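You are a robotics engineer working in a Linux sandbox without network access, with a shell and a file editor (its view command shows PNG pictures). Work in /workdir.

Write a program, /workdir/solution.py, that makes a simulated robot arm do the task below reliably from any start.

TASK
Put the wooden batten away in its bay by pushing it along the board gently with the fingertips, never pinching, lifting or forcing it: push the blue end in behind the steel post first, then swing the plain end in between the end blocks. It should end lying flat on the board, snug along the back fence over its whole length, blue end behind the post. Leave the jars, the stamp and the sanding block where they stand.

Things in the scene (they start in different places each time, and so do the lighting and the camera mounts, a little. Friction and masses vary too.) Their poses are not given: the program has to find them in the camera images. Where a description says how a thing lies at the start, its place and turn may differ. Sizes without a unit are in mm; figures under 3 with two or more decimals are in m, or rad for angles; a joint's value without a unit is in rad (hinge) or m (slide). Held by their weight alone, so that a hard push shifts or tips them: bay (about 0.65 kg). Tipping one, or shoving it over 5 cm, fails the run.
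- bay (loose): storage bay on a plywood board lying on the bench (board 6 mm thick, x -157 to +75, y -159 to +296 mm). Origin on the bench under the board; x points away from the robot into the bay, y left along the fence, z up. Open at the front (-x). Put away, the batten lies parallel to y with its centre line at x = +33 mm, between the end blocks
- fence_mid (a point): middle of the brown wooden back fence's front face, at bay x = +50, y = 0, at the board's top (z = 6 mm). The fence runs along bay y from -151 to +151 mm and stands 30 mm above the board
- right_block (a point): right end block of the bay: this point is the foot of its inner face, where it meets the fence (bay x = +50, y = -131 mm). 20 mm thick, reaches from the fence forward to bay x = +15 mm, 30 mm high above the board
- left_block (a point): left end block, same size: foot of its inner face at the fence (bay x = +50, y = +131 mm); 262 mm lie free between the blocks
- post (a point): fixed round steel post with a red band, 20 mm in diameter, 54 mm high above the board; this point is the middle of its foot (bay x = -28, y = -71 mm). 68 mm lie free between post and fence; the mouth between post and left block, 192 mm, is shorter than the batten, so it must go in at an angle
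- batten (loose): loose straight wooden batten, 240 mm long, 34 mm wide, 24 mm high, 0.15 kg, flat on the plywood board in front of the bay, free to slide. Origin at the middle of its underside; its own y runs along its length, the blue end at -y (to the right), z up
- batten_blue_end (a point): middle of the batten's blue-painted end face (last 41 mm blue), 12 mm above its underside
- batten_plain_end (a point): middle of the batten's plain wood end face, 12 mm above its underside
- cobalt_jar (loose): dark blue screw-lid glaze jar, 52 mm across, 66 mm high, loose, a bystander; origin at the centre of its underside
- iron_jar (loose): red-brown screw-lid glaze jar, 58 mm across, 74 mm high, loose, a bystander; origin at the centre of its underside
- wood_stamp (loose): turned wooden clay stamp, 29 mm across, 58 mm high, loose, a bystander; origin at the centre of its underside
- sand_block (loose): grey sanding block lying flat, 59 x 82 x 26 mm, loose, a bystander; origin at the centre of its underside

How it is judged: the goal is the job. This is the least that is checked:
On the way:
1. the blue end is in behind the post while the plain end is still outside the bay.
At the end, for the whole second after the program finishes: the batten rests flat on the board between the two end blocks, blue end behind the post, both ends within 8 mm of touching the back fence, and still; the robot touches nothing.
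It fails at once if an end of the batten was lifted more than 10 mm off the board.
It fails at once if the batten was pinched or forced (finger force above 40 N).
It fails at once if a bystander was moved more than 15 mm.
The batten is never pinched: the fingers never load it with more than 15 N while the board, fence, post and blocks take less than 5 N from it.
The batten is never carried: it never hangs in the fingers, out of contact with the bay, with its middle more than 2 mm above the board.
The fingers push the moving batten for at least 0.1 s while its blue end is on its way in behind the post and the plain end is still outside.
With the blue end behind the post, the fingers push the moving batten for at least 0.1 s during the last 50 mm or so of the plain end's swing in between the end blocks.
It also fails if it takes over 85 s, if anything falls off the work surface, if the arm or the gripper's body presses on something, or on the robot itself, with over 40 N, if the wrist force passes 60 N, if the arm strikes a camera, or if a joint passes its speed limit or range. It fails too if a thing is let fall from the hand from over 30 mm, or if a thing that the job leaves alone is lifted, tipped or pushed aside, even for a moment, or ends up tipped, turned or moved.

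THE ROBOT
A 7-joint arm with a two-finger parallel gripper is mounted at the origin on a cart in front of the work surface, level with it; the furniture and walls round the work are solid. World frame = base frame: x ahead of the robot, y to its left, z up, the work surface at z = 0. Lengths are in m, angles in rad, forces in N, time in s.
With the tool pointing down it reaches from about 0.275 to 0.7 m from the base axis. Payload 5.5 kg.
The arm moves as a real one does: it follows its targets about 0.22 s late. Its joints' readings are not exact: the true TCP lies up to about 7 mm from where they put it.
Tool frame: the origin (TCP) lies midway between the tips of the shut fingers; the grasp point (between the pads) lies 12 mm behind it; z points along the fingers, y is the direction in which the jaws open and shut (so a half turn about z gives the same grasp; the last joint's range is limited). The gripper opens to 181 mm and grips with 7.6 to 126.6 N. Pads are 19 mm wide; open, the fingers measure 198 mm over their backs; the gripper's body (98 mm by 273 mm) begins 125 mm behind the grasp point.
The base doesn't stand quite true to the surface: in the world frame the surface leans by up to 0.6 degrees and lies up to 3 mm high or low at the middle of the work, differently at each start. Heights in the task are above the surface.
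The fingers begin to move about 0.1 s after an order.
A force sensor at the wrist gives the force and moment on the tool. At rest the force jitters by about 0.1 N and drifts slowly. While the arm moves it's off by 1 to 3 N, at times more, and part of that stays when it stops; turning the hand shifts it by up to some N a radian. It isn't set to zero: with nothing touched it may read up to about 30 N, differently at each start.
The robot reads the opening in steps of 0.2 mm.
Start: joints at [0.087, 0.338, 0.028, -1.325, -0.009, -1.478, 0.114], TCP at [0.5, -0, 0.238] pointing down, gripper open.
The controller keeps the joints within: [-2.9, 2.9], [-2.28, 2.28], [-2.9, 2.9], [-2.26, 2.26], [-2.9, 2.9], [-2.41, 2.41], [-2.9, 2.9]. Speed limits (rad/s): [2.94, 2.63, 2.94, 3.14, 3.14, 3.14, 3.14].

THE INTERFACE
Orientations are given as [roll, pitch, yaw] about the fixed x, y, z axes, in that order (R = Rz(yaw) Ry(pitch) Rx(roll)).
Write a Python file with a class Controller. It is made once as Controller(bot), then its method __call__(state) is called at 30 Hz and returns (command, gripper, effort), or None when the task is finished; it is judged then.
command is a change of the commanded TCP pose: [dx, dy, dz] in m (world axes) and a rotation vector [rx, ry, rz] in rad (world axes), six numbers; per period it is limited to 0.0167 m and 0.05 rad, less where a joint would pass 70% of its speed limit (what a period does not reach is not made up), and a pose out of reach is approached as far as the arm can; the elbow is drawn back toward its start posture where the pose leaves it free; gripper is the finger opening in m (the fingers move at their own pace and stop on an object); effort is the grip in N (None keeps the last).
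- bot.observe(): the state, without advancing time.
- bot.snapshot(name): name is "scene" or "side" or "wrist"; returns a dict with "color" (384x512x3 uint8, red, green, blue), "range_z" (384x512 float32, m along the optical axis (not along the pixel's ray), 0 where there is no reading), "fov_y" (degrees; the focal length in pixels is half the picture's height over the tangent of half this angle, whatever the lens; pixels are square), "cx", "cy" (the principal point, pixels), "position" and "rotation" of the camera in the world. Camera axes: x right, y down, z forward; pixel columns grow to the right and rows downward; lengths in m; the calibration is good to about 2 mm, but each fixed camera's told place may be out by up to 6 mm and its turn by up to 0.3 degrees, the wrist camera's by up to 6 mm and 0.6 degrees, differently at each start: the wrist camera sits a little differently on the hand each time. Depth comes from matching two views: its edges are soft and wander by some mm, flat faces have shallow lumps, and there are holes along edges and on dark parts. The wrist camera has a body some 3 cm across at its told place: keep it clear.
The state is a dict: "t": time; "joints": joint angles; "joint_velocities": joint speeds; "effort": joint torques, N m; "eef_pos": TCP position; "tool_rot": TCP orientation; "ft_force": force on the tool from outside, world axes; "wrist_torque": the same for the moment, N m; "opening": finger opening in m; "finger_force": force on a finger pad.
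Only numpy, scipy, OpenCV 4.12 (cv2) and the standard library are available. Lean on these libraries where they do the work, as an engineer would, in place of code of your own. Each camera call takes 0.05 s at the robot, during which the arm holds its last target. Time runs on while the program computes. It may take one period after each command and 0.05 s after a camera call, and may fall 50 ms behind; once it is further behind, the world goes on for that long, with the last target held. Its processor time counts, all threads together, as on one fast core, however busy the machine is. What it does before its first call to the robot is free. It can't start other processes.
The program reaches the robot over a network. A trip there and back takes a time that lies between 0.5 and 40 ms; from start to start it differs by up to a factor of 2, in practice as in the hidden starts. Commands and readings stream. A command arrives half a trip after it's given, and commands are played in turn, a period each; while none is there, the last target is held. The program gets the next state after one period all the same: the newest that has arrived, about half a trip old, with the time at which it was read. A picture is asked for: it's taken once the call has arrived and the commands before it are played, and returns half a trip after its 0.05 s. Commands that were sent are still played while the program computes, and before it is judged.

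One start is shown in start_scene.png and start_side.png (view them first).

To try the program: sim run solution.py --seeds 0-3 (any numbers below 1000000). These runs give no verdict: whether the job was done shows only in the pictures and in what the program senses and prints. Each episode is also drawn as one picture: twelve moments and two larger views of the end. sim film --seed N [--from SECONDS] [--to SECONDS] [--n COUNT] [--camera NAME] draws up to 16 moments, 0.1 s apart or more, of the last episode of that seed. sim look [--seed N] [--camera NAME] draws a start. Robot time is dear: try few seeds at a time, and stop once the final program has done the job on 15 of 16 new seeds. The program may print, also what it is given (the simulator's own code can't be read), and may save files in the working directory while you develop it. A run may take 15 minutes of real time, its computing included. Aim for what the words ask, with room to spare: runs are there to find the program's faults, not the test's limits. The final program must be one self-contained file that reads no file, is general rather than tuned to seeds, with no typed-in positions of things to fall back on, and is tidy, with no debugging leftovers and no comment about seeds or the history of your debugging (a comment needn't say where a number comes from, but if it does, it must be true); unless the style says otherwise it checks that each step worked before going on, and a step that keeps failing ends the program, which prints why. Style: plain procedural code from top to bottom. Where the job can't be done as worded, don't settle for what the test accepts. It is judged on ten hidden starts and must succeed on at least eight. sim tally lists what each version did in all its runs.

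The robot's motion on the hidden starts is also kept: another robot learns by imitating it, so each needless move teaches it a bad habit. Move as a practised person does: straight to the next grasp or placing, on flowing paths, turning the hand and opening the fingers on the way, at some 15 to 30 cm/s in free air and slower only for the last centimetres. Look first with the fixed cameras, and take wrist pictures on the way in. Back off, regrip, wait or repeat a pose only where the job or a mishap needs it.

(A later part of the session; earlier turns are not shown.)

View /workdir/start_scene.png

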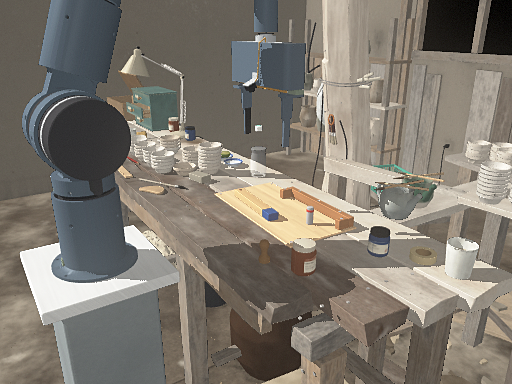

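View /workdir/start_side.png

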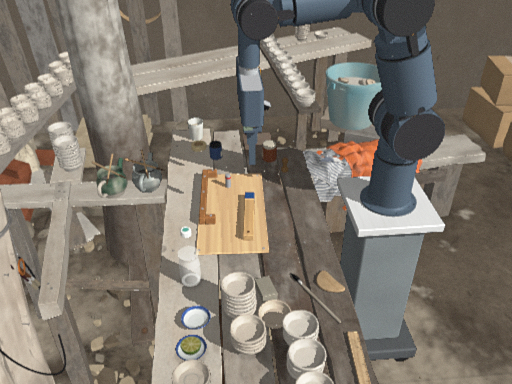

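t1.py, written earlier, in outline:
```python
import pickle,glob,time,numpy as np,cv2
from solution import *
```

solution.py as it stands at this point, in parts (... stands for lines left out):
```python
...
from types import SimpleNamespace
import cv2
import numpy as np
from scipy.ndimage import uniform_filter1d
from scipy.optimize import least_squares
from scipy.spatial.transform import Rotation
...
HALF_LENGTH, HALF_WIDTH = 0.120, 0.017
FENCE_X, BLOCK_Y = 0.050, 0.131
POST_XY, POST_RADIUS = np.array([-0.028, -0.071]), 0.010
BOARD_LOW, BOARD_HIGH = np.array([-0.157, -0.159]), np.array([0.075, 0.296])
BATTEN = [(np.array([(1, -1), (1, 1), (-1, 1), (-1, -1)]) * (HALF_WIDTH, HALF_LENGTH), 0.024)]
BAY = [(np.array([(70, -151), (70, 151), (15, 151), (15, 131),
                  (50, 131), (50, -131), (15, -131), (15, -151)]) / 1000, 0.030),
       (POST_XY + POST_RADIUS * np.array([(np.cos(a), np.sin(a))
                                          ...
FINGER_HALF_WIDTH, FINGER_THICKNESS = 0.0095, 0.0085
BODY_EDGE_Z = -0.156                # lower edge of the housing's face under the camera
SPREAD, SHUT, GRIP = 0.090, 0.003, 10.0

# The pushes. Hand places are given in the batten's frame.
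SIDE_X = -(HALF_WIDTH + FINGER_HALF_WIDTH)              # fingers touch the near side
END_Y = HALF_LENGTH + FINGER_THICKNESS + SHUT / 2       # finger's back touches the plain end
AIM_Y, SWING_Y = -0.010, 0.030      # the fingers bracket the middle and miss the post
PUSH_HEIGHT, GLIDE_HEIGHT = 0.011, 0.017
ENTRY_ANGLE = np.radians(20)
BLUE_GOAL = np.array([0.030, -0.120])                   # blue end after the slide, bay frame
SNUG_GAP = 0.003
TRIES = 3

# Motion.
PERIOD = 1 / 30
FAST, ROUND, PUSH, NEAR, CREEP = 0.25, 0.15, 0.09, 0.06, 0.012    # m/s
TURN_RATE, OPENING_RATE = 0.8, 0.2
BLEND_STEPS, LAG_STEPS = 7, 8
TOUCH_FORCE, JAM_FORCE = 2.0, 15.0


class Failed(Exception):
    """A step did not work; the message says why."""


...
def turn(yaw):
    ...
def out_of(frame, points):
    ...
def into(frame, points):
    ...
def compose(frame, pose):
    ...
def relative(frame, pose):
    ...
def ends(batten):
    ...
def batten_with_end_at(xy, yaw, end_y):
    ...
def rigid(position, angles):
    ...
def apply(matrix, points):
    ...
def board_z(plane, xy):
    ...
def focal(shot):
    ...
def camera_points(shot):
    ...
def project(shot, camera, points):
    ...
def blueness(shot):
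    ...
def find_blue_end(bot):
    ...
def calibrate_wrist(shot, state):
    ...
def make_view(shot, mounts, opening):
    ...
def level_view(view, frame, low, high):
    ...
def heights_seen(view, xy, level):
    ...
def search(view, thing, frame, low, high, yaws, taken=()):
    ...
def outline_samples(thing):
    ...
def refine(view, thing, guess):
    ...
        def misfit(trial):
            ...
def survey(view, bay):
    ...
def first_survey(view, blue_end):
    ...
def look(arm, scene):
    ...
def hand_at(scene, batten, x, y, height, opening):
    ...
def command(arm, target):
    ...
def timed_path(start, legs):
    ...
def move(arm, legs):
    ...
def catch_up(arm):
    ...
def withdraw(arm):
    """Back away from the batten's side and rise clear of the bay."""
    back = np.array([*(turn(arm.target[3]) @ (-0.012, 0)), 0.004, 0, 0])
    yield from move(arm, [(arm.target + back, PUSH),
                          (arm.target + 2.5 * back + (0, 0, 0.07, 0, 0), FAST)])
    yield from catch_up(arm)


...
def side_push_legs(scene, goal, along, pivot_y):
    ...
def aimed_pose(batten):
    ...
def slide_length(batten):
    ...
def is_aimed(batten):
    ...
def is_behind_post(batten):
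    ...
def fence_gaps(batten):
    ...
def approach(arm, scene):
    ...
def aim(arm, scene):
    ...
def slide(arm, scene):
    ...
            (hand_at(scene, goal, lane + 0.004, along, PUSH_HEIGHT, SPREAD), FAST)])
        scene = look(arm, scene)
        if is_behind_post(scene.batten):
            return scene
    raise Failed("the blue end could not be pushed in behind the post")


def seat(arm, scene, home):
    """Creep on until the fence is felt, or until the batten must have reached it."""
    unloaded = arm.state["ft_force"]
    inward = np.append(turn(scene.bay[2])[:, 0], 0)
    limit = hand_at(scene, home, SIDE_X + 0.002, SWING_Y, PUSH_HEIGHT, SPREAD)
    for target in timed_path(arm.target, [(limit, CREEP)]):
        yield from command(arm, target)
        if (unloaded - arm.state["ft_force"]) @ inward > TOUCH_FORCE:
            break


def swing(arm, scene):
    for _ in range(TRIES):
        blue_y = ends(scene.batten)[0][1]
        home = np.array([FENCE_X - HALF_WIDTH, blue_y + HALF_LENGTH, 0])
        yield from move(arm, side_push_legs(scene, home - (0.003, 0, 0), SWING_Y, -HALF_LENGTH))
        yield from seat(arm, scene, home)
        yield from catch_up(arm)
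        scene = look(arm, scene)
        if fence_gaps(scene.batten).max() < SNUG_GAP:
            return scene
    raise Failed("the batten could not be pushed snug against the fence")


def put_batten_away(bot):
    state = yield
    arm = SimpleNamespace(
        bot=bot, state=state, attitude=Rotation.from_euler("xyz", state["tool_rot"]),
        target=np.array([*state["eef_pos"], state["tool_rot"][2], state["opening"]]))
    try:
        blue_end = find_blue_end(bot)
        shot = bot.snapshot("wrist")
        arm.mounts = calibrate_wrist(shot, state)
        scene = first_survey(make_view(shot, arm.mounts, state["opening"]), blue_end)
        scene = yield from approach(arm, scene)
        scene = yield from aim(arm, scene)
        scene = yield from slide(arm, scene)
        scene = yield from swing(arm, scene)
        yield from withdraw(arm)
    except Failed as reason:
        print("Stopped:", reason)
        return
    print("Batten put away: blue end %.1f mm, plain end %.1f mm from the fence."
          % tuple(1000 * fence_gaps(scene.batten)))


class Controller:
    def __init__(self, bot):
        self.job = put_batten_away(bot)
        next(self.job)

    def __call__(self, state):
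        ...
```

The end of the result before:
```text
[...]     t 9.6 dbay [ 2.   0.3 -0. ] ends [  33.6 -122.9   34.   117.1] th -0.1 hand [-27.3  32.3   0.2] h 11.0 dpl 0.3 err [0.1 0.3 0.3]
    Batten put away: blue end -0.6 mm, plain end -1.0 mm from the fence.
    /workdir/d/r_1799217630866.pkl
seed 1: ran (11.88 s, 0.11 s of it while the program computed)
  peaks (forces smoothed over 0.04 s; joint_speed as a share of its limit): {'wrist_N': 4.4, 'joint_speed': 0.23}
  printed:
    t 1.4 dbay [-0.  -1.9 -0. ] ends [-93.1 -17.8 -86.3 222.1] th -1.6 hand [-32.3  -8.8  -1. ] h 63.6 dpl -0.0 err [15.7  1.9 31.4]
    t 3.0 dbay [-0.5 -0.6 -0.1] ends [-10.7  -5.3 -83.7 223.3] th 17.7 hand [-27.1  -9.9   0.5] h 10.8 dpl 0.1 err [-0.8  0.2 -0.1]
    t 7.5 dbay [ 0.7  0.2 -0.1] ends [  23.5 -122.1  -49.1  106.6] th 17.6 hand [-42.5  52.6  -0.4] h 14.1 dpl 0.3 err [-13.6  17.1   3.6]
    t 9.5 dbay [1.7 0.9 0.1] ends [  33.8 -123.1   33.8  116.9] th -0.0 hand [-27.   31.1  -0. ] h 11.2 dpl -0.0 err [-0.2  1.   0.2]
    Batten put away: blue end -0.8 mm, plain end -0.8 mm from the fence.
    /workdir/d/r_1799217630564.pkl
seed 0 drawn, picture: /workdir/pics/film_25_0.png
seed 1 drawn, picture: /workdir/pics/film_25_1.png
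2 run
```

```bash
cd /workdir; cat > t3.py <<'E'
from t1 import *
import sys
L=pickle.load(open(sys.argv[1],'rb'));T=np.array(L['tr'])
ims=[]
for shot,m,o,s0,sc in L['views']:
    ims.append(draw(make_view(shot,m,o),sc))
cv2.imwrite('pics/w.png',np.vstack([np.hstack(ims[i:i+2]) for i in (0,2)]))
bay=L['views'][1][-1].bay;pl=L['views'][1][-1].plane
im=np.full((900,1800,3),255,'u1')
f=lambda p:np.int32(np.c_[900-p[:,1]*3000,260-p[:,0]*3000]*16)
for o,t in BAY: cv2.polylines(im,[f(o)],True,(0,0,0),1,16,4)
for v in L['views']: cv2.polylines(im,[f(out_of(v[-1].batten,BATTEN[0][0]))],True,(0,150,0),1,16,4)
for c,col in((1,(255,150,0)),(6,(0,0,255))):
    for p in f(into(bay,T[:,c:c+2])): cv2.circle(im,p,24,col,-1,16,4)
for r in T[::2]:
  for sg in(-1,1):
    cv2.polylines(im,[f(into(bay,out_of(r[[6,7,9]],[(x,sg*(r[10]/2+y)) for x,y in((-.0095,0),(.0095,0),(.0095,.0085),(-.0095,.0085))])))],True,(200,200,200),1,16,4)
cv2.imwrite('pics/p.png',im[100:,:1500])
v=np.r_[0,np.linalg.norm(np.diff(T[:,6:9],axis=0),axis=1)/np.maximum(np.diff(T[:,0]),1e-3)]
for i,r in enumerate(T):
    if i%3==0 or i>len(T)-62: print('%.2f'%r[0],into(bay,r[1:3])*1e3,into(bay,r[6:8])*1e3,'h %.1f v %.0f'%(1e3*(r[8]-board_z(pl,r[6:8])),v[i]*1e3),r[11:14]-T[0,11:14],round(r[14],1))
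E
python3 t3.py d/r_1799217630866.pkl
```

View /workdir/pics/film_25_0.png

View /workdir/pics/w.png

View /workdir/pics/p.png

```text
0.40 [-128.2   -6.9] [-128.2   -7.6] h 230.6 v 0 [0. 0. 0.] 0.0
0.50 [-127.9   -1.4] [-128.2   -7.5] h 230.6 v 1 [-0.  -0.1 -0. ] 0.0
0.60 [-127.3    9.5] [-126.8   -6.8] h 230.6 v 41 [-1.1 -0.8  0.3] 0.0
0.70 [-126.5   22.3] [-123.4   -1.7] h 226.6 v 96 [-0.5 -1.   1.8] 0.0
0.80 [-125.8   35.1] [-123.6    7.3] h 213.1 v 187 [-0.9 -0.3  0.4] 0.0
0.90 [-125.1   47.9] [-123.2   18.7] h 194.5 v 226 [-0.6 -0.7  0.1] 0.0
1.00 [-124.4   60.7] [-122.5   30.8] h 173.8 v 242 [ 0.1 -0.  -0.5] 0.0
1.10 [-123.7   73.5] [-121.9   43.5] h 152.6 v 247 [ 0.  -0.1 -0.2] 0.0
1.20 [-122.9   86.3] [-121.2   56.6] h 131.1 v 250 [ 0.7  0.7 -0.3] 0.0
1.30 [-122.2   98.7] [-120.5   69.7] h 109.5 v 252 [-1.  -0.2 -0.2] 0.0
1.40 [-121.8  106.7] [-119.9   82.8] h 87.8 v 252 [ 0.1  1.2 -0.5] 0.0
1.50 [-121.7  109.1] [-120.    95.1] h 67.1 v 228 [ 0.4  1.2 -0.7] 0.0
1.69 [-120.4  108.9] [-121.2  107.7] h 41.6 v 81 [ 0.   0.3 -1.3] 0.0
1.79 [-117.4  108.5] [-120.8  108.7] h 37.1 v 33 [-0.4  0.3 -0.5] 0.0
1.89 [-113.   107.9] [-119.1  109.1] h 34.4 v 36 [0.4 0.  0.6] 0.0
1.99 [-108.1  107.7] [-117.8  109.4] h 29.1 v 65 [0.2 0.3 0.5] 0.0
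2.09 [-102.2  107.7] [-117.4  108.1] h 21.0 v 90 [0.2 0.5 0. ] 0.0
2.19 [-94.7 107.5] [-114.5  105.3] h 14.3 v 77 [-1.1  0.2 -1. ] 0.0
2.29 [-86.  107.1] [-105.7  103.9] h 12.2 v 101 [-0.1 -0.2 -0.1] 0.0
2.39 [-77.1 107.1] [-95.9 105.8] h 11.7 v 87 [-0.6 -0.3  0.1] 0.3
2.49 [-71.  107.4] [-88.1 106.5] h 11.4 v 80 [-1.6  0.1  0.3] 0.4
2.59 [-68.7 107.6] [-79.9 106.5] h 11.1 v 80 [-1.1 -0.2  0.6] 0.3
2.69 [-68.7 107.6] [-73.3 106.7] h 10.7 v 57 [-0.7 -0.1  0.4] 0.3
2.79 [-68.7 107.6] [-69.8 106.6] h 10.4 v 22 [-0.3  0.2  0.2] 0.3
2.98 [-69.3 107.8] [-68.3 106.9] h 11.1 v 8 [-0.4 -0.1 -0.3] 0.1
3.08 [-74.7 110.4] [-68.1 107.1] h 11.4 v 3 [-0.1  0.1 -0.5] 0.1
3.18 [-84.  121.5] [-68.1 107.1] h 11.5 v 2 [-0.1 -1.  -0.4] 0.0
3.28 [-92.8 141.4] [-69.7 110.8] h 11.8 v 66 [ 1.1 -0.9 -0.4] 0.0
3.38 [-100.7  165.2] [-77.8 119.7] h 13.3 v 145 [-0.6 -1.2 -0.9] 0.0
3.48 [-108.5  188.9] [-85.5 135.1] h 16.3 v 194 [1.2 0.1 0.8] 0.0
3.58 [-116.3  212.6] [-96.3 153.7] h 16.5 v 220 [-0.6 -0.5 -0.3] 0.0
3.68 [-122.6  235.3] [-104.9  174.3] h 18.3 v 231 [-0.4 -0.5  0.2] 0.0
3.78 [-122.2  253.2] [-111.8  197.2] h 19.9 v 248 [-0.  -0.7  0.9] 0.0
3.88 [-114.4  265.1] [-118.1  219.9] h 19.9 v 226 [-0.1  0.4 -0.2] 0.0
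3.98 [-102.6  270.9] [-120.2  239.7] h 20.0 v 185 [-1.6  1.1  0.6] 0.0
4.08 [-92.2 270.3] [-116.3  254.6] h 19.6 v 142 [-0.6  0.3  0.4] 0.0
4.18 [-87.  266.2] [-108.7  264.5] h 17.9 v 120 [0.1 0.  0.2] 0.0
4.28 [-85.3 260.4] [-101.5  269.3] h 14.9 v 81 [-0.   1.2 -0.3] 0.0
4.38 [-83.6 254.5] [-94.6 267.6] h 12.7 v 75 [-0.5  0.9 -0.5] 0.0
4.48 [-81.5 247.5] [-89.5 262.5] h 11.9 v 72 [ 0.2  0.4 -0.5] 0.0
4.58 [-79.1 239.3] [-85.8 257.1] h 12.0 v 63 [ 0.1  0.  -0.1] 0.0
4.68 [-76.6 230.7] [-82.3 252. ] h 12.1 v 63 [-0.4 -0.6  1. ] 0.0
4.78 [-74.1 222. ] [-79.4 245.5] h 10.5 v 88 [0.1 0.9 0.7] 0.5
4.88 [-71.6 213.4] [-77.9 235.9] h 10.0 v 102 [-0.1  0.4 -0.1] 0.2
4.98 [-69.1 204.7] [-74.8 226.2] h 11.0 v 98 [ 0.4  0.2 -0.1] 0.2
5.08 [-66.5 196.1] [-72.  217.6] h 11.6 v 88 [-0.2  0.4 -1. ] 0.2
5.18 [-64.  187.5] [-69.6 209.2] h 11.7 v 87 [-0.4  0.3  0.8] 0.5
5.28 [-61.5 178.8] [-67.3 200.7] h 11.6 v 90 [0.1 0.8 0.7] 0.5
5.38 [-59.  170.2] [-64.8 192. ] h 11.5 v 91 [-0.3  1.3  1. ] 0.5
5.48 [-56.5 161.5] [-62.3 183.3] h 11.5 v 91 [-0.5  0.7  1.1] 0.5
5.58 [-53.9 152.9] [-59.8 174.6] h 11.5 v 90 [-0.6  1.1  1.4] 0.5
5.68 [-51.4 144.3] [-57.3 166. ] h 11.5 v 90 [0.1 1.4 1.6] 0.5
5.78 [-49.  135.9] [-54.8 157.3] h 11.5 v 92 [-0.1  0.4  1.4] 0.5
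5.88 [-46.9 128.8] [-52.3 148.7] h 11.5 v 89 [-0.2  0.5  1.6] 0.5
5.98 [-45.3 123.3] [-49.9 140.4] h 11.5 v 85 [0.1 1.3 1.4] 0.5
6.08 [-44.5 120.5] [-47.7 132.8] h 11.5 v 75 [-0.2  1.3  0.9] 0.5
6.18 [-44.4 120. ] [-46.  126.8] h 11.5 v 56 [-0.4  0.6  1.6] 0.5
6.28 [-44.4 120. ] [-44.9 123. ] h 11.5 v 32 [-0.7  0.7  1. ] 0.5
6.38 [-44.4 120. ] [-44.4 121.3] h 11.4 v 11 [-0.2  0.9  1.1] 0.5
6.48 [-45.4 121.7] [-44.3 120.8] h 11.4 v 2 [-0.4  1.1  1.3] 0.5
6.58 [-50.1 127.7] [-44.3 120.6] h 11.4 v 2 [-0.   1.1  1.3] 0.5
6.68 [-60.1 131.8] [-44.6 120.4] h 11.8 v 9 [ 0.6 -0.6 -0.2] 0.0
6.78 [-73.3 129.3] [-48.2 122.7] h 13.1 v 69 [-0.1 -1.  -0.3] 0.0
6.88 [-84.6 121.1] [-56.3 127.2] h 14.6 v 104 [1.1 0.5 0.8] 0.0
6.98 [-87.9 105.1] [-67.6 128.1] h 16.1 v 118 [0.1 1.1 0.2] 0.0
7.08 [-83.   84.3] [-77.8 122.7] h 17.5 v 118 [-0.5  1.4  0.2] 0.0
7.18 [-75.8  65. ] [-83.5 112.7] h 18.5 v 122 [-1.5  1.9  0.6] 0.0
7.28 [-68.4  46.1] [-82.3  96.4] h 18.3 v 184 [-0.5  0.6 -0.1] 0.0
7.38 [-61.2  27.8] [-77.3  77.2] h 17.3 v 202 [-0.5  0.3  0. ] 0.0
7.48 [-56.7  16.2] [-70.5  58.2] h 17.7 v 202 [0.  0.6 0.3] 0.0
7.58 [-55.3  12.7] [-65.9  39.6] h 16.6 v 185 [ 0.8 -0.5 -0.2] 0.0
7.78 [-53.6  13.1] [-59.1  17.3] h 12.2 v 67 [ 0.2 -0.3 -0.4] 0.0
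7.88 [-49.5  14.1] [-56.6  14.6] h 11.5 v 28 [-0.4 -0.1  0.2] 0.0
7.98 [-43.1  16. ] [-53.1  14.2] h 11.8 v 45 [-1.2 -0.1 -0.1] 0.0
8.08 [-35.6  18.6] [-49.3  13.9] h 12.7 v 37 [-0.5  0.3  0.1] 0.0
8.18 [-27.1  21.5] [-44.5  15. ] h 13.0 v 59 [-0.7 -0.   0.1] 0.0
8.28 [-18.5  24.2] [-38.   17.8] h 12.7 v 76 [-0.8 -0.1  0.2] 0.4
8.38 [-9.8 26.4] [-30.3  20.1] h 12.4 v 83 [-1.4  0.   1.3] 0.4
8.48 [-1.7 28.1] [-21.9  22.4] h 12.1 v 88 [-1.2 -0.1  1.3] 0.4
8.52 [ 0.3 28.5] [-19.1  23.1] h 12.1 v 88 [-1.4  0.5  0.8] 0.4
8.55 [ 1.8 28.8] [-16.2  23.9] h 12.0 v 89 [-0.7 -0.3  0.5] 0.4
8.58 [ 3. 29.] [-13.4  24.7] h 12.0 v 89 [-0.7  0.1  0.2] 0.4
8.62 [ 3.7 29.1] [-10.6  25.4] h 11.9 v 86 [-0.5 -0.9  0.4] 0.4
8.65 [ 4.  29.1] [-7.9 26.2] h 11.8 v 82 [-0.5 -1.2  0.1] 0.4
8.68 [ 4.  29.1] [-5.5 26.8] h 11.6 v 75 [-0.3 -0.4  0.3] 0.3
8.72 [ 4.1 29.1] [-3.4 27.4] h 11.5 v 66 [-0.  -0.2  1.4] 0.3
8.75 [ 4.3 29.1] [-1.6 27.9] h 11.3 v 56 [0.4 0.2 0.7] 0.3
8.78 [ 4.5 29.1] [-0.2 28.3] h 11.1 v 44 [0.8 0.1 0.4] 0.3
8.82 [ 4.8 29.1] [ 0.8 28.4] h 11.0 v 32 [-0.2  0.9 -0.2] 0.3
8.85 [ 5.2 29.1] [ 1.7 28.1] h 11.0 v 27 [-0.2  0.3 -0.7] 0.1
8.88 [ 5.6 29.1] [ 2.3 27.8] h 11.1 v 22 [-0.1  0.2 -0.7] 0.1
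8.92 [ 6.  29.1] [ 2.9 27.6] h 11.4 v 19 [-0.3  0.1 -0.3] 0.1
8.95 [ 6.4 29.1] [ 3.4 27.3] h 11.8 v 20 [-1.  -0.4 -0.6] 0.2
8.98 [ 6.8 29.1] [ 3.9 27.3] h 12.3 v 20 [-0.6 -0.6 -0.1] 0.2
9.02 [ 7.2 29.1] [ 4.3 27.6] h 12.6 v 20 [-0.6 -0.6 -0.1] 0.2
9.05 [ 7.6 29.1] [ 4.8 28.1] h 12.9 v 23 [-0.7 -0.8 -0.2] 0.2
9.08 [ 7.9 29.1] [ 5.2 28.8] h 13.1 v 25 [-0.8 -0.7  0.1] 0.2
9.12 [ 8.2 29.1] [ 5.6 29.6] h 13.2 v 25 [-0.6 -0.3  0.1] 0.2
9.15 [ 8.5 29.1] [ 6.  30.1] h 13.2 v 20 [-0.3 -0.1  0.1] 0.2
9.18 [ 8.7 29.1] [ 6.3 30.5] h 13.2 v 15 [-0.6 -0.1  0.7] 0.3
9.22 [ 8.8 29.1] [ 6.7 30.6] h 13.1 v 11 [-1.  -0.1  0.9] 0.5
9.25 [ 8.9 29.1] [ 7.  30.6] h 13.0 v 11 [-0.8  0.4  1.1] 0.4
9.28 [ 9.  29.1] [ 7.4 30.5] h 12.8 v 12 [-0.6  0.4  0.8] 0.4
9.32 [ 9.  29.1] [ 7.6 30.4] h 12.7 v 8 [-3.   2.   3.5] 1.8
9.35 [ 9.  29.1] [ 7.6 30.2] h 12.6 v 6 [-3.3  2.3  3.7] 1.9
9.38 [ 9.  29.1] [ 7.8 30.1] h 12.5 v 7 [-3.3  2.3  3.6] 1.9
9.42 [ 9.  29.1] [ 8. 30.] h 12.5 v 8 [-3.2  2.   3.6] 1.8
9.45 [ 9.  29.1] [ 8.3 29.8] h 12.4 v 9 [-3.1  2.2  3.7] 1.8
9.48 [ 9.  29.1] [ 8.5 29.8] h 12.5 v 7 [-2.9  2.1  3.3] 1.7
9.52 [ 9.  29.1] [ 8.7 29.6] h 12.5 v 6 [-2.6  1.9  1.7] 1.5
9.55 [ 9.  29.1] [ 8.8 29.6] h 12.5 v 5 [-2.6  2.3  2.9] 1.6
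9.68 [ 8.6 29.1] [ 9.2 29.3] h 12.4 v 4 [-3.2  1.9  3.6] 1.8
9.72 [ 7.7 29.1] [ 9.3 29.3] h 12.3 v 2 [-3.6  1.8  4.3] 2.0
9.75 [ 6.5 29.1] [ 9.3 29.3] h 12.3 v 2 [-3.7  1.6  4.4] 2.0
9.78 [ 4.9 29.1] [ 9.4 29.2] h 12.3 v 1 [-3.9  1.8  4.8] 2.1
9.82 [ 3.  29.1] [ 9.4 29.2] h 12.3 v 1 [-3.9  1.7  4.7] 2.1
9.85 [ 0.8 29.1] [ 9.4 29.2] h 12.3 v 1 [-3.9  1.2  5. ] 2.1
9.88 [-1.7 29.1] [ 9.4 29.3] h 12.3 v 1 [-4.1  1.2  4.6] 2.2
9.92 [-4.1 29.2] [ 9.4 29.2] h 12.3 v 2 [-2.3  1.3  2. ] 1.5
9.95 [-6.3 29.2] [ 8.8 29. ] h 12.4 v 19 [ 0.6 -0.2 -0.3] 0.0
9.98 [-8.4 29.2] [ 7.4 28.6] h 12.6 v 44 [ 0.4  0.6 -1.1] 0.0
10.02 [-10.3  29.2] [ 5.5 28. ] h 13.3 v 63 [ 0.1  0.4 -1.9] 0.0
10.05 [-12.2  29.2] [ 3.7 27.5] h 14.9 v 75 [-0.3  0.  -2. ] 0.0
10.08 [-14.1  29.2] [ 2.3 27.4] h 17.5 v 90 [ 1.1  0.3 -2. ] 0.0
10.12 [-16.   29.2] [ 0.5 27.2] h 21.4 v 128 [ 1.3 -0.4 -2.7] 0.0
10.15 [-17.5  29.2] [-1.7 27.4] h 26.5 v 166 [ 0.1  0.1 -2.2] 0.0
10.18 [-18.7  29.2] [-3.9 28. ] h 32.6 v 195 [-0.4  1.1 -1.5] 0.0
10.22 [-19.7  29.2] [-5.7 28.6] h 39.4 v 214 [-1.   0.8 -1. ] 0.0
10.25 [-20.4  29.2] [-7.6 28.9] h 46.6 v 224 [-0.9  0.6  0. ] 0.0
10.28 [-20.9  29.2] [-9.5 28.8] h 53.7 v 222 [-0.2 -0.3  0.4] 0.0
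10.32 [-21.   29.2] [-11.6  28.5] h 60.4 v 211 [-0.  -0.6  0.6] 0.0
10.35 [-21.   29.2] [-13.8  28.3] h 66.5 v 195 [ 0.1 -0.8  0.4] 0.0
10.38 [-21.   29.2] [-15.9  28.1] h 71.9 v 174 [-0.4 -0.1  0.6] 0.0
10.42 [-21.   29.2] [-17.7  27.9] h 76.5 v 149 [-1.   0.3  1.2] 0.0
10.45 [-21.   29.2] [-18.7  27.9] h 80.5 v 124 [-0.9  0.6  0.6] 0.0
10.48 [-21.   29.2] [-19.2  28. ] h 83.8 v 100 [ 0.1 -0.1  1.2] 0.0
10.52 [-21.   29.2] [-19.3  28.1] h 86.2 v 74 [ 0.  -0.2  1.1] 0.0
10.55 [-21.   29.2] [-19.5  28.1] h 87.9 v 51 [ 0.3 -0.   1.1] 0.0
10.58 [-21.   29.2] [-19.8  28. ] h 88.9 v 32 [ 0.2 -0.1  0.8] 0.0
```

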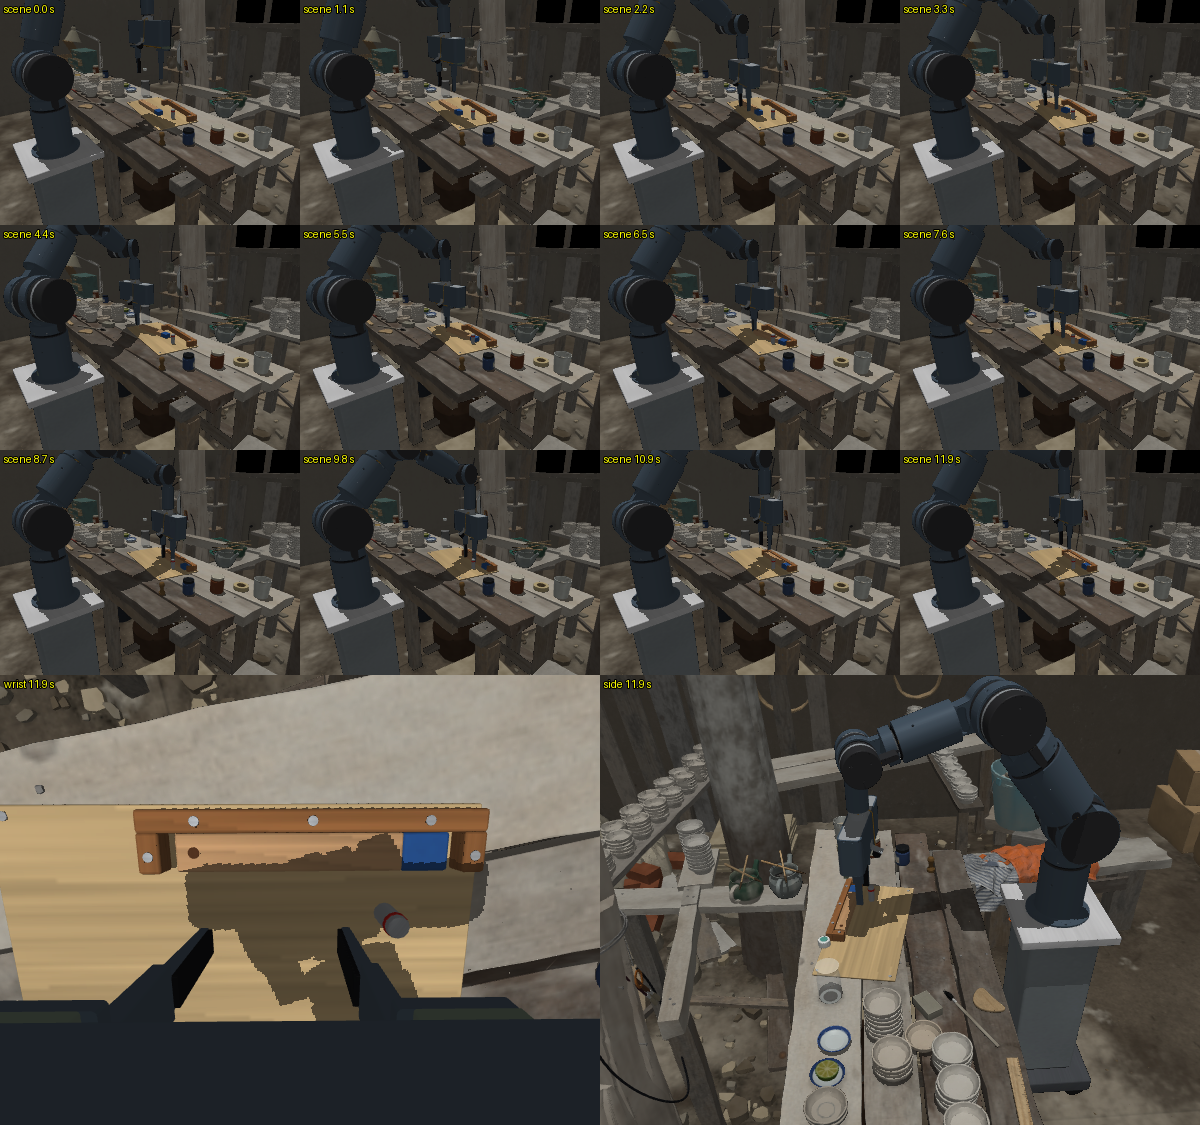

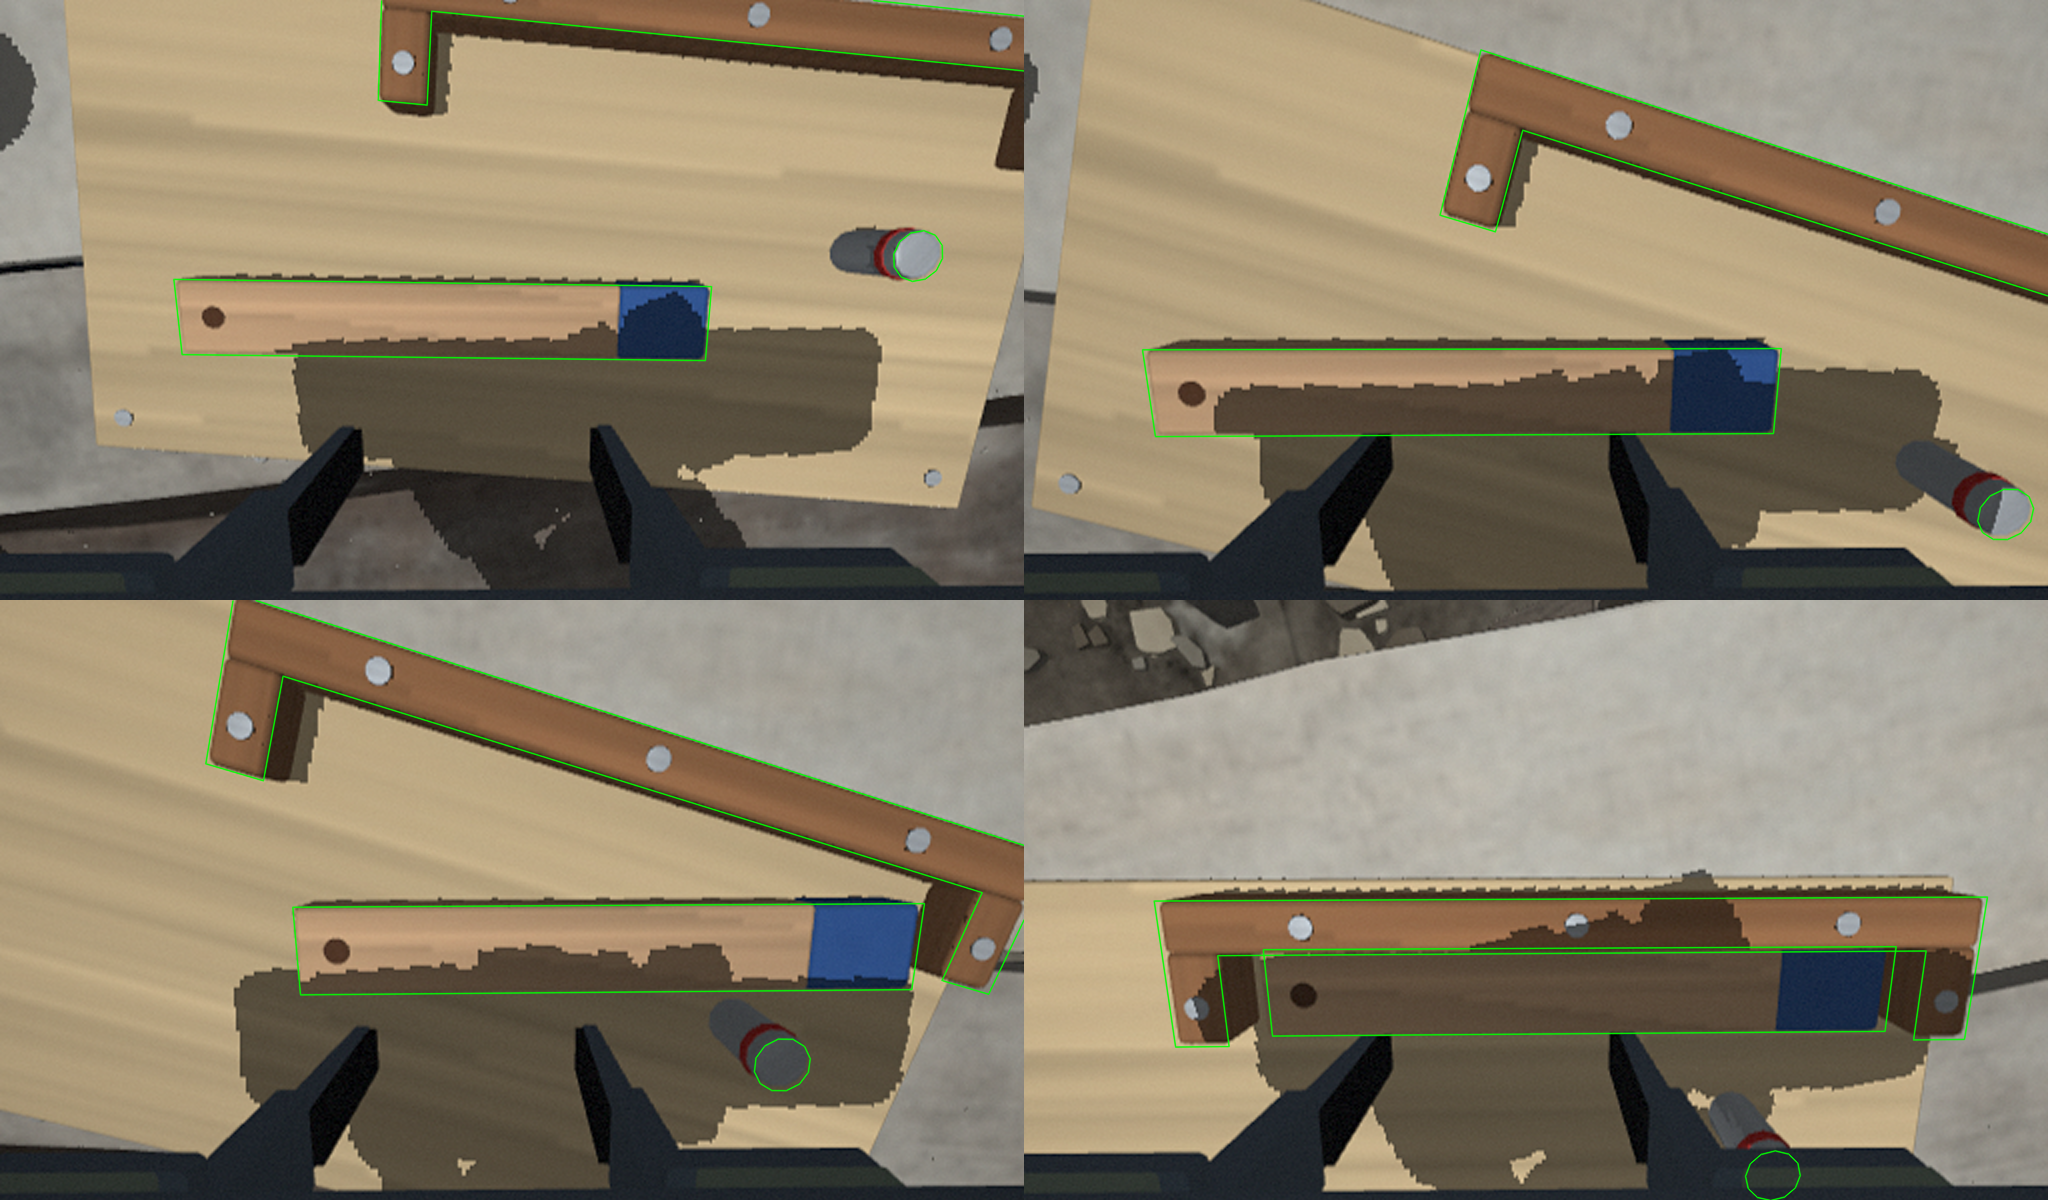

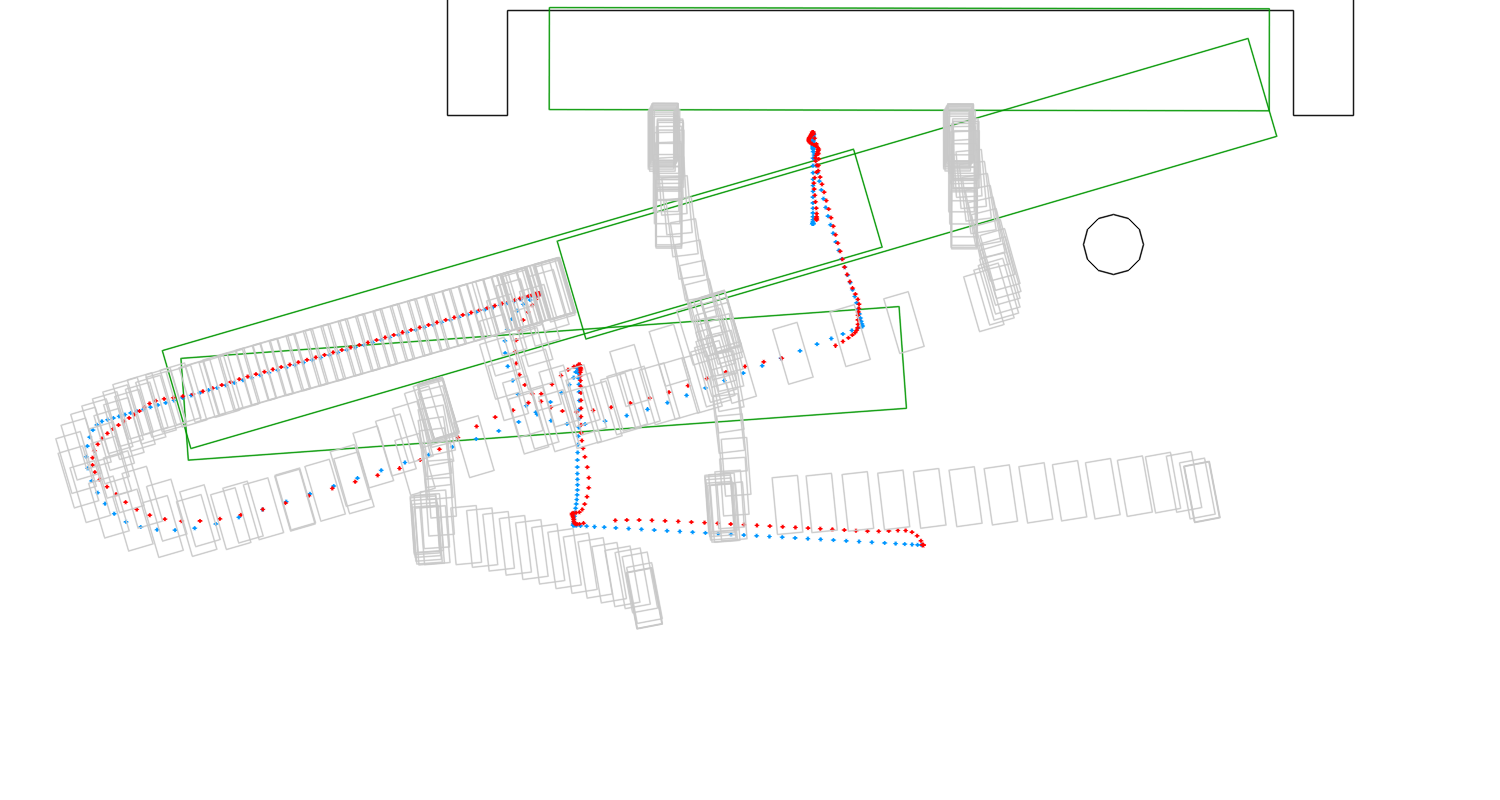

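```bash
cd /workdir; python3 - <<'E'
s=open('solution.py').read()
def rep(a,b):
    global s
    assert a in s,a
    s=s.replace(a,b)
rep("np.array([0.030, -0.120])","np.array([0.033, -0.119])")
rep("SNUG_GAP = 0.003","SNUG_GAP = 0.002")
rep("0.06, 0.012 ","0.06, 0.008 ")
rep("TOUCH_FORCE, JAM_FORCE = 2.0, 15.0","TOUCH_FORCE, JAM_FORCE = 1.0, 15.0                      # N on a finger, N at the wrist")
a=s.index("def seat(");b=s.index("def swing(")
s=s[:a]+'''def seat(arm, scene, home):
    """Creep on until the fence is felt, or until the batten must have reached it."""
    limit = hand_at(scene, home, SIDE_X + 0.001, SWING_Y, PUSH_HEIGHT, SPREAD)
    for target in [*timed_path(arm.target, [(limit, CREEP)]), *[limit] * LAG_STEPS]:
        yield from command(arm, target)
        if arm.state["finger_force"] > TOUCH_FORCE:
            # The target runs ahead of the arm: take that lead back, or it would shove the bay.
            inward = np.array([*turn(target[3])[:, 0], 0, 0, 0])
            lead = (target[:2] - arm.state["eef_pos"][:2]) @ inward[:2]
            yield from command(arm, target - lead * inward)
            return


'''+s[b:]
rep('''home - (0.003, 0, 0), SWING_Y, -HALF_LENGTH))
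        yield from seat(arm, scene, home)
        yield from catch_up(arm)
''','''home - (0.002, 0, 0), SWING_Y, -HALF_LENGTH))
        yield from seat(arm, scene, home)
''')
rep('''    yield from move(arm, [(arm.target + back, PUSH),
                          (arm.target + 2.5 * back + (0, 0, 0.07, 0, 0), FAST)])
''','''    clear = arm.target + 2.5 * back + (0, 0, 0.07, 0, 0)
    for target in timed_path(arm.target, [(arm.target + back, PUSH), (clear, FAST)]):
        yield from command(arm, target)
''')
a=s.index("        yield from withdraw(arm)\n    except");b=s.index("class Controller")
s=s[:a]+'''        print("Batten put away: blue end %.1f mm, plain end %.1f mm from the fence."
              % tuple(1000 * fence_gaps(scene.batten)))
    except Failed as reason:
        print("Stopped:", reason)
    if arm.target[2] < 0.08:
        yield from withdraw(arm)


'''+s[b:]
open('solution.py','w').write(s)
E
cat solution.py hook.py > dev.py; sim run dev.py --seeds 2-6
```

```text
seed 2: ran (11.59 s, 0.11 s of it while the program computed)
  peaks (forces smoothed over 0.04 s; joint_speed as a share of its limit): {'wrist_N': 4.45, 'joint_speed': 0.21}
  printed:
    t 1.4 dbay [-0.3 -1.4 -0.3] ends [-97.5  -6.4 -65.9 231.6] th -7.5 hand [-33.7 -14.    2.6] h 61.7 dpl 1.1 err [12.5 -9.2 30.8]
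    t 3.0 dbay [-0.3  0.4  0.1] ends [ -3.7   1.6 -64.2 233.8] th 14.6 hand [-26.9 -12.7   0.2] h 10.1 dpl 0.5 err [-1.1 -0.2 -0.4]
    t 7.6 dbay [ 0.5 -0.1 -0. ] ends [  27.1 -120.1  -33.7  112.1] th 14.7 hand [-45.1  53.8  -0. ] h 14.3 dpl 0.0 err [-7.4 22.   3.5]
    t 9.2 dbay [-0.3  0.4  0.1] ends [  33.6 -119.    34.   121. ] th -0.1 hand [-27.1  28.5  -0. ] h 12.0 dpl -0.2 err [0.2 0.1 0.8]
    Batten put away: blue end -0.6 mm, plain end -1.0 mm from the fence.
    /workdir/d/r_1799217710580.pkl
seed 3: ran (11.75 s, 0.11 s of it while the program computed)
  peaks (forces smoothed over 0.04 s; joint_speed as a share of its limit): {'wrist_N': 4.07, 'joint_speed': 0.22}
  printed:
    t 1.4 dbay [-0.4 -2.4 -0.3] ends [-109.2  -17.1  -84.9  221.6] th -5.8 hand [-42.6  -7.6   0.9] h 57.3 dpl 1.4 err [ 6.5 -0.1 26.7]
    t 3.1 dbay [-0.1 -0.1  0. ] ends [ -8.3  -5.5 -82.  222.9] th 17.9 hand [-27.3 -10.5   0.6] h 10.3 dpl 0.7 err [-0.5  0.  -0.1]
    t 7.6 dbay [ 0.6 -0.1  0. ] ends [  25.6 -119.5  -46.6  109.4] th 17.5 hand [-43.4  49.9  -0.2] h 13.7 dpl 0.5 err [-10.7  17.6   3.3]
    t 9.4 dbay [0.4 0.7 0. ] ends [  32.9 -118.2   33.6  121.8] th -0.1 hand [-27.1  28.3   0.1] h 11.7 dpl 0.1 err [0.4 0.5 0.8]
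    Batten put away: blue end 0.1 mm, plain end -0.6 mm from the fence.
    /workdir/d/r_1799217709539.pkl
seed 4: ran (12.02 s, 0.11 s of it while the program computed)
  peaks (forces smoothed over 0.04 s; joint_speed as a share of its limit): {'wrist_N': 3.22, 'joint_speed': 0.19}
  printed:
    t 1.4 dbay [ 0.4 -2.  -0.3] ends [-88.6  -0.1 -90.1 239.9] th 0.4 hand [-43.  -21.4   0.7] h 64.6 dpl -1.0 err [  4.7 -12.1  31.5]
    t 2.9 dbay [-0.6 -1.2  0.1] ends [-14.5  14.  -87.2 242.8] th 17.6 hand [-26.7 -11.5   0.4] h 10.7 dpl 0.1 err [-0.7 -0.3 -0.2]
    t 7.7 dbay [0.7 0.4 0. ] ends [  26.9 -120.6  -45.4  108.2] th 17.5 hand [-43.3  51.8  -0.2] h 13.8 dpl 0.5 err [-8.3 19.2  3.5]
    t 9.6 dbay [0.4 0.4 0.1] ends [  34.7 -122.5   33.7  117.5] th 0.2 hand [-27.   32.8  -0.2] h 11.2 dpl 0.2 err [0.1 1.2 0.3]
    Batten put away: blue end -1.7 mm, plain end -0.7 mm from the fence.
    /workdir/d/r_1799217709993.pkl
seed 5: ran (12.02 s, 0.11 s of it while the program computed)
  peaks (forces smoothed over 0.04 s; joint_speed as a share of its limit): {'wrist_N': 3.61, 'joint_speed': 0.2}
  printed:
    t 1.5 dbay [-0.6 -1.7  0.1] ends [-114.3  -18.6  -80.8  219.1] th -8.0 hand [-38.2 -15.6   1.6] h 59.0 dpl -0.5 err [ 8.5 -9.4 26.4]
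    t 3.2 dbay [ 0.  -0.7 -0.2] ends [ -7.4  -7.3 -80.4 221.3] th 17.7 hand [-26.8 -12.    0.3] h 10.4 dpl 0.2 err [-1.  -0.4 -0.4]
    t 7.7 dbay [ 0.5  0.8 -0.2] ends [  28.8 -121.   -46.   107. ] th 18.2 hand [-42.4  53.6  -0.4] h 13.6 dpl 0.3 err [-7.4 20.8  3.2]
    Stopped: the wrist camera does not find the batten on the board
    /workdir/d/r_1799217709556.pkl
seed 6: ran (11.55 s, 0.1 s of it while the program computed)
  peaks (forces smoothed over 0.04 s; joint_speed as a share of its limit): {'wrist_N': 3.1, 'joint_speed': 0.22}
  printed:
    t 1.4 dbay [-0.  -2.4 -0.4] ends [-74.4 -11.1 -62.1 228.6] th -3.0 hand [-36.2 -11.2   1. ] h 61.3 dpl -0.4 err [12.3 -4.4 28.8]
    t 2.9 dbay [ 0.1 -0.7  0. ] ends [ -1.7  -1.8 -60.2 231. ] th 14.1 hand [-26.8 -11.6   0.4] h 10.5 dpl 0.3 err [-0.8 -0.1 -0.2]
    t 7.4 dbay [ 0.4 -0.6 -0.1] ends [  26.  -120.   -31.3  113.1] th 13.8 hand [-42.5  52.4   0.2] h 13.9 dpl 0.4 err [-7.  20.6  3.6]
    t 9.2 dbay [0.4 1.2 0. ] ends [  33.6 -122.6   33.4  117.4] th 0.0 hand [-26.7  32.7  -0.1] h 11.2 dpl 0.2 err [0.2 1.2 0.4]
    Batten put away: blue end -0.6 mm, plain end -0.4 mm from the fence.
    /workdir/d/r_1799217718091.pkl
seed 2 drawn, picture: /workdir/pics/film_30_2.png
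seed 3 drawn, picture: /workdir/pics/film_30_3.png
seed 4 drawn, picture: /workdir/pics/film_30_4.png
seed 5 drawn, picture: /workdir/pics/film_30_5.png
seed 6 drawn, picture: /workdir/pics/film_30_6.png
5 run
```

```bash
cd /workdir; cat > t4.py <<'E'
from t1 import *
ims=[]
for fn in sorted(glob.glob('d/r_*'))[-8:]:
  L=pickle.load(open(fn,'rb'));o_=[]
  for shot,m,o,s0,sc in L['views']:
    v=make_view(shot,m,o);level_view(v,s0.bay,BOARD_LOW+.01,BOARD_HIGH-.01);bay,n=refine(v,BAY,s0.bay)
    b,mt=search(v,BATTEN,bay,BOARD_LOW-.02,BOARD_HIGH+.02,np.radians(np.arange(-30,41,2.5)),taken=BAY);b2,k=refine(v,BATTEN,b)
    o_.append((int(n),round(mt,2),int(k)))
  print(fn,o_,relative(bay,b)*[1e3,1e3,57.3],relative(bay,b2)*[1e3,1e3,57.3])
  h=cv2.applyColorMap(np.clip(np.nan_to_num(v.height+.005)/.05*255,0,255).astype('u1'),cv2.COLORMAP_TURBO);h[np.isnan(v.height)]=0
  ims.append(np.hstack([shot['color'][100:300,:,::-1],h[100:300]]))
cv2.imwrite('pics/h.png',np.vstack(ims))
E
python3 t4.py
```

View /workdir/pics/h.png

```text
d/r_1799217630564.pkl [(67, 0.81, 128), (143, 0.76, 114), (162, 0.75, 118), (107, 0.73, 44)] [31. -3.  0.] [33.8 -3.1 -0. ]
d/r_1799217630866.pkl [(92, 0.67, 128), (132, 0.79, 114), (166, 0.81, 118), (112, 0.74, 44)] [31. -3.  0.] [33.8 -2.9 -0.1]
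d/r_1799217709539.pkl [(24, 0.82, 128), (137, 0.82, 114), (157, 0.81, 118), (109, 0.73, 45)] [31.  5.  0.] [33.2  1.8 -0.1]
d/r_1799217709556.pkl [(26, 0.84, 128), (139, 0.77, 114), (155, 0.76, 118), (0, 0.0, 0)] [-61.  201.   22.5] [-61.  201.   22.5]
d/r_1799217709993.pkl [(37, 0.88, 128), (130, 0.75, 114), (161, 0.74, 119), (112, 0.72, 49)] [31. -7.  0.] [34.2 -2.5  0.2]
d/r_1799217710580.pkl [(81, 0.89, 128), (119, 0.82, 114), (153, 0.82, 121), (98, 0.74, 44)] [31.  1.  0.] [33.8  1.  -0.1]
d/r_1799217718091.pkl [(100, 0.72, 128), (122, 0.79, 114), (135, 0.79, 121), (86, 0.74, 49)] [31. -7.  0.] [33.5 -2.6  0. ]
```

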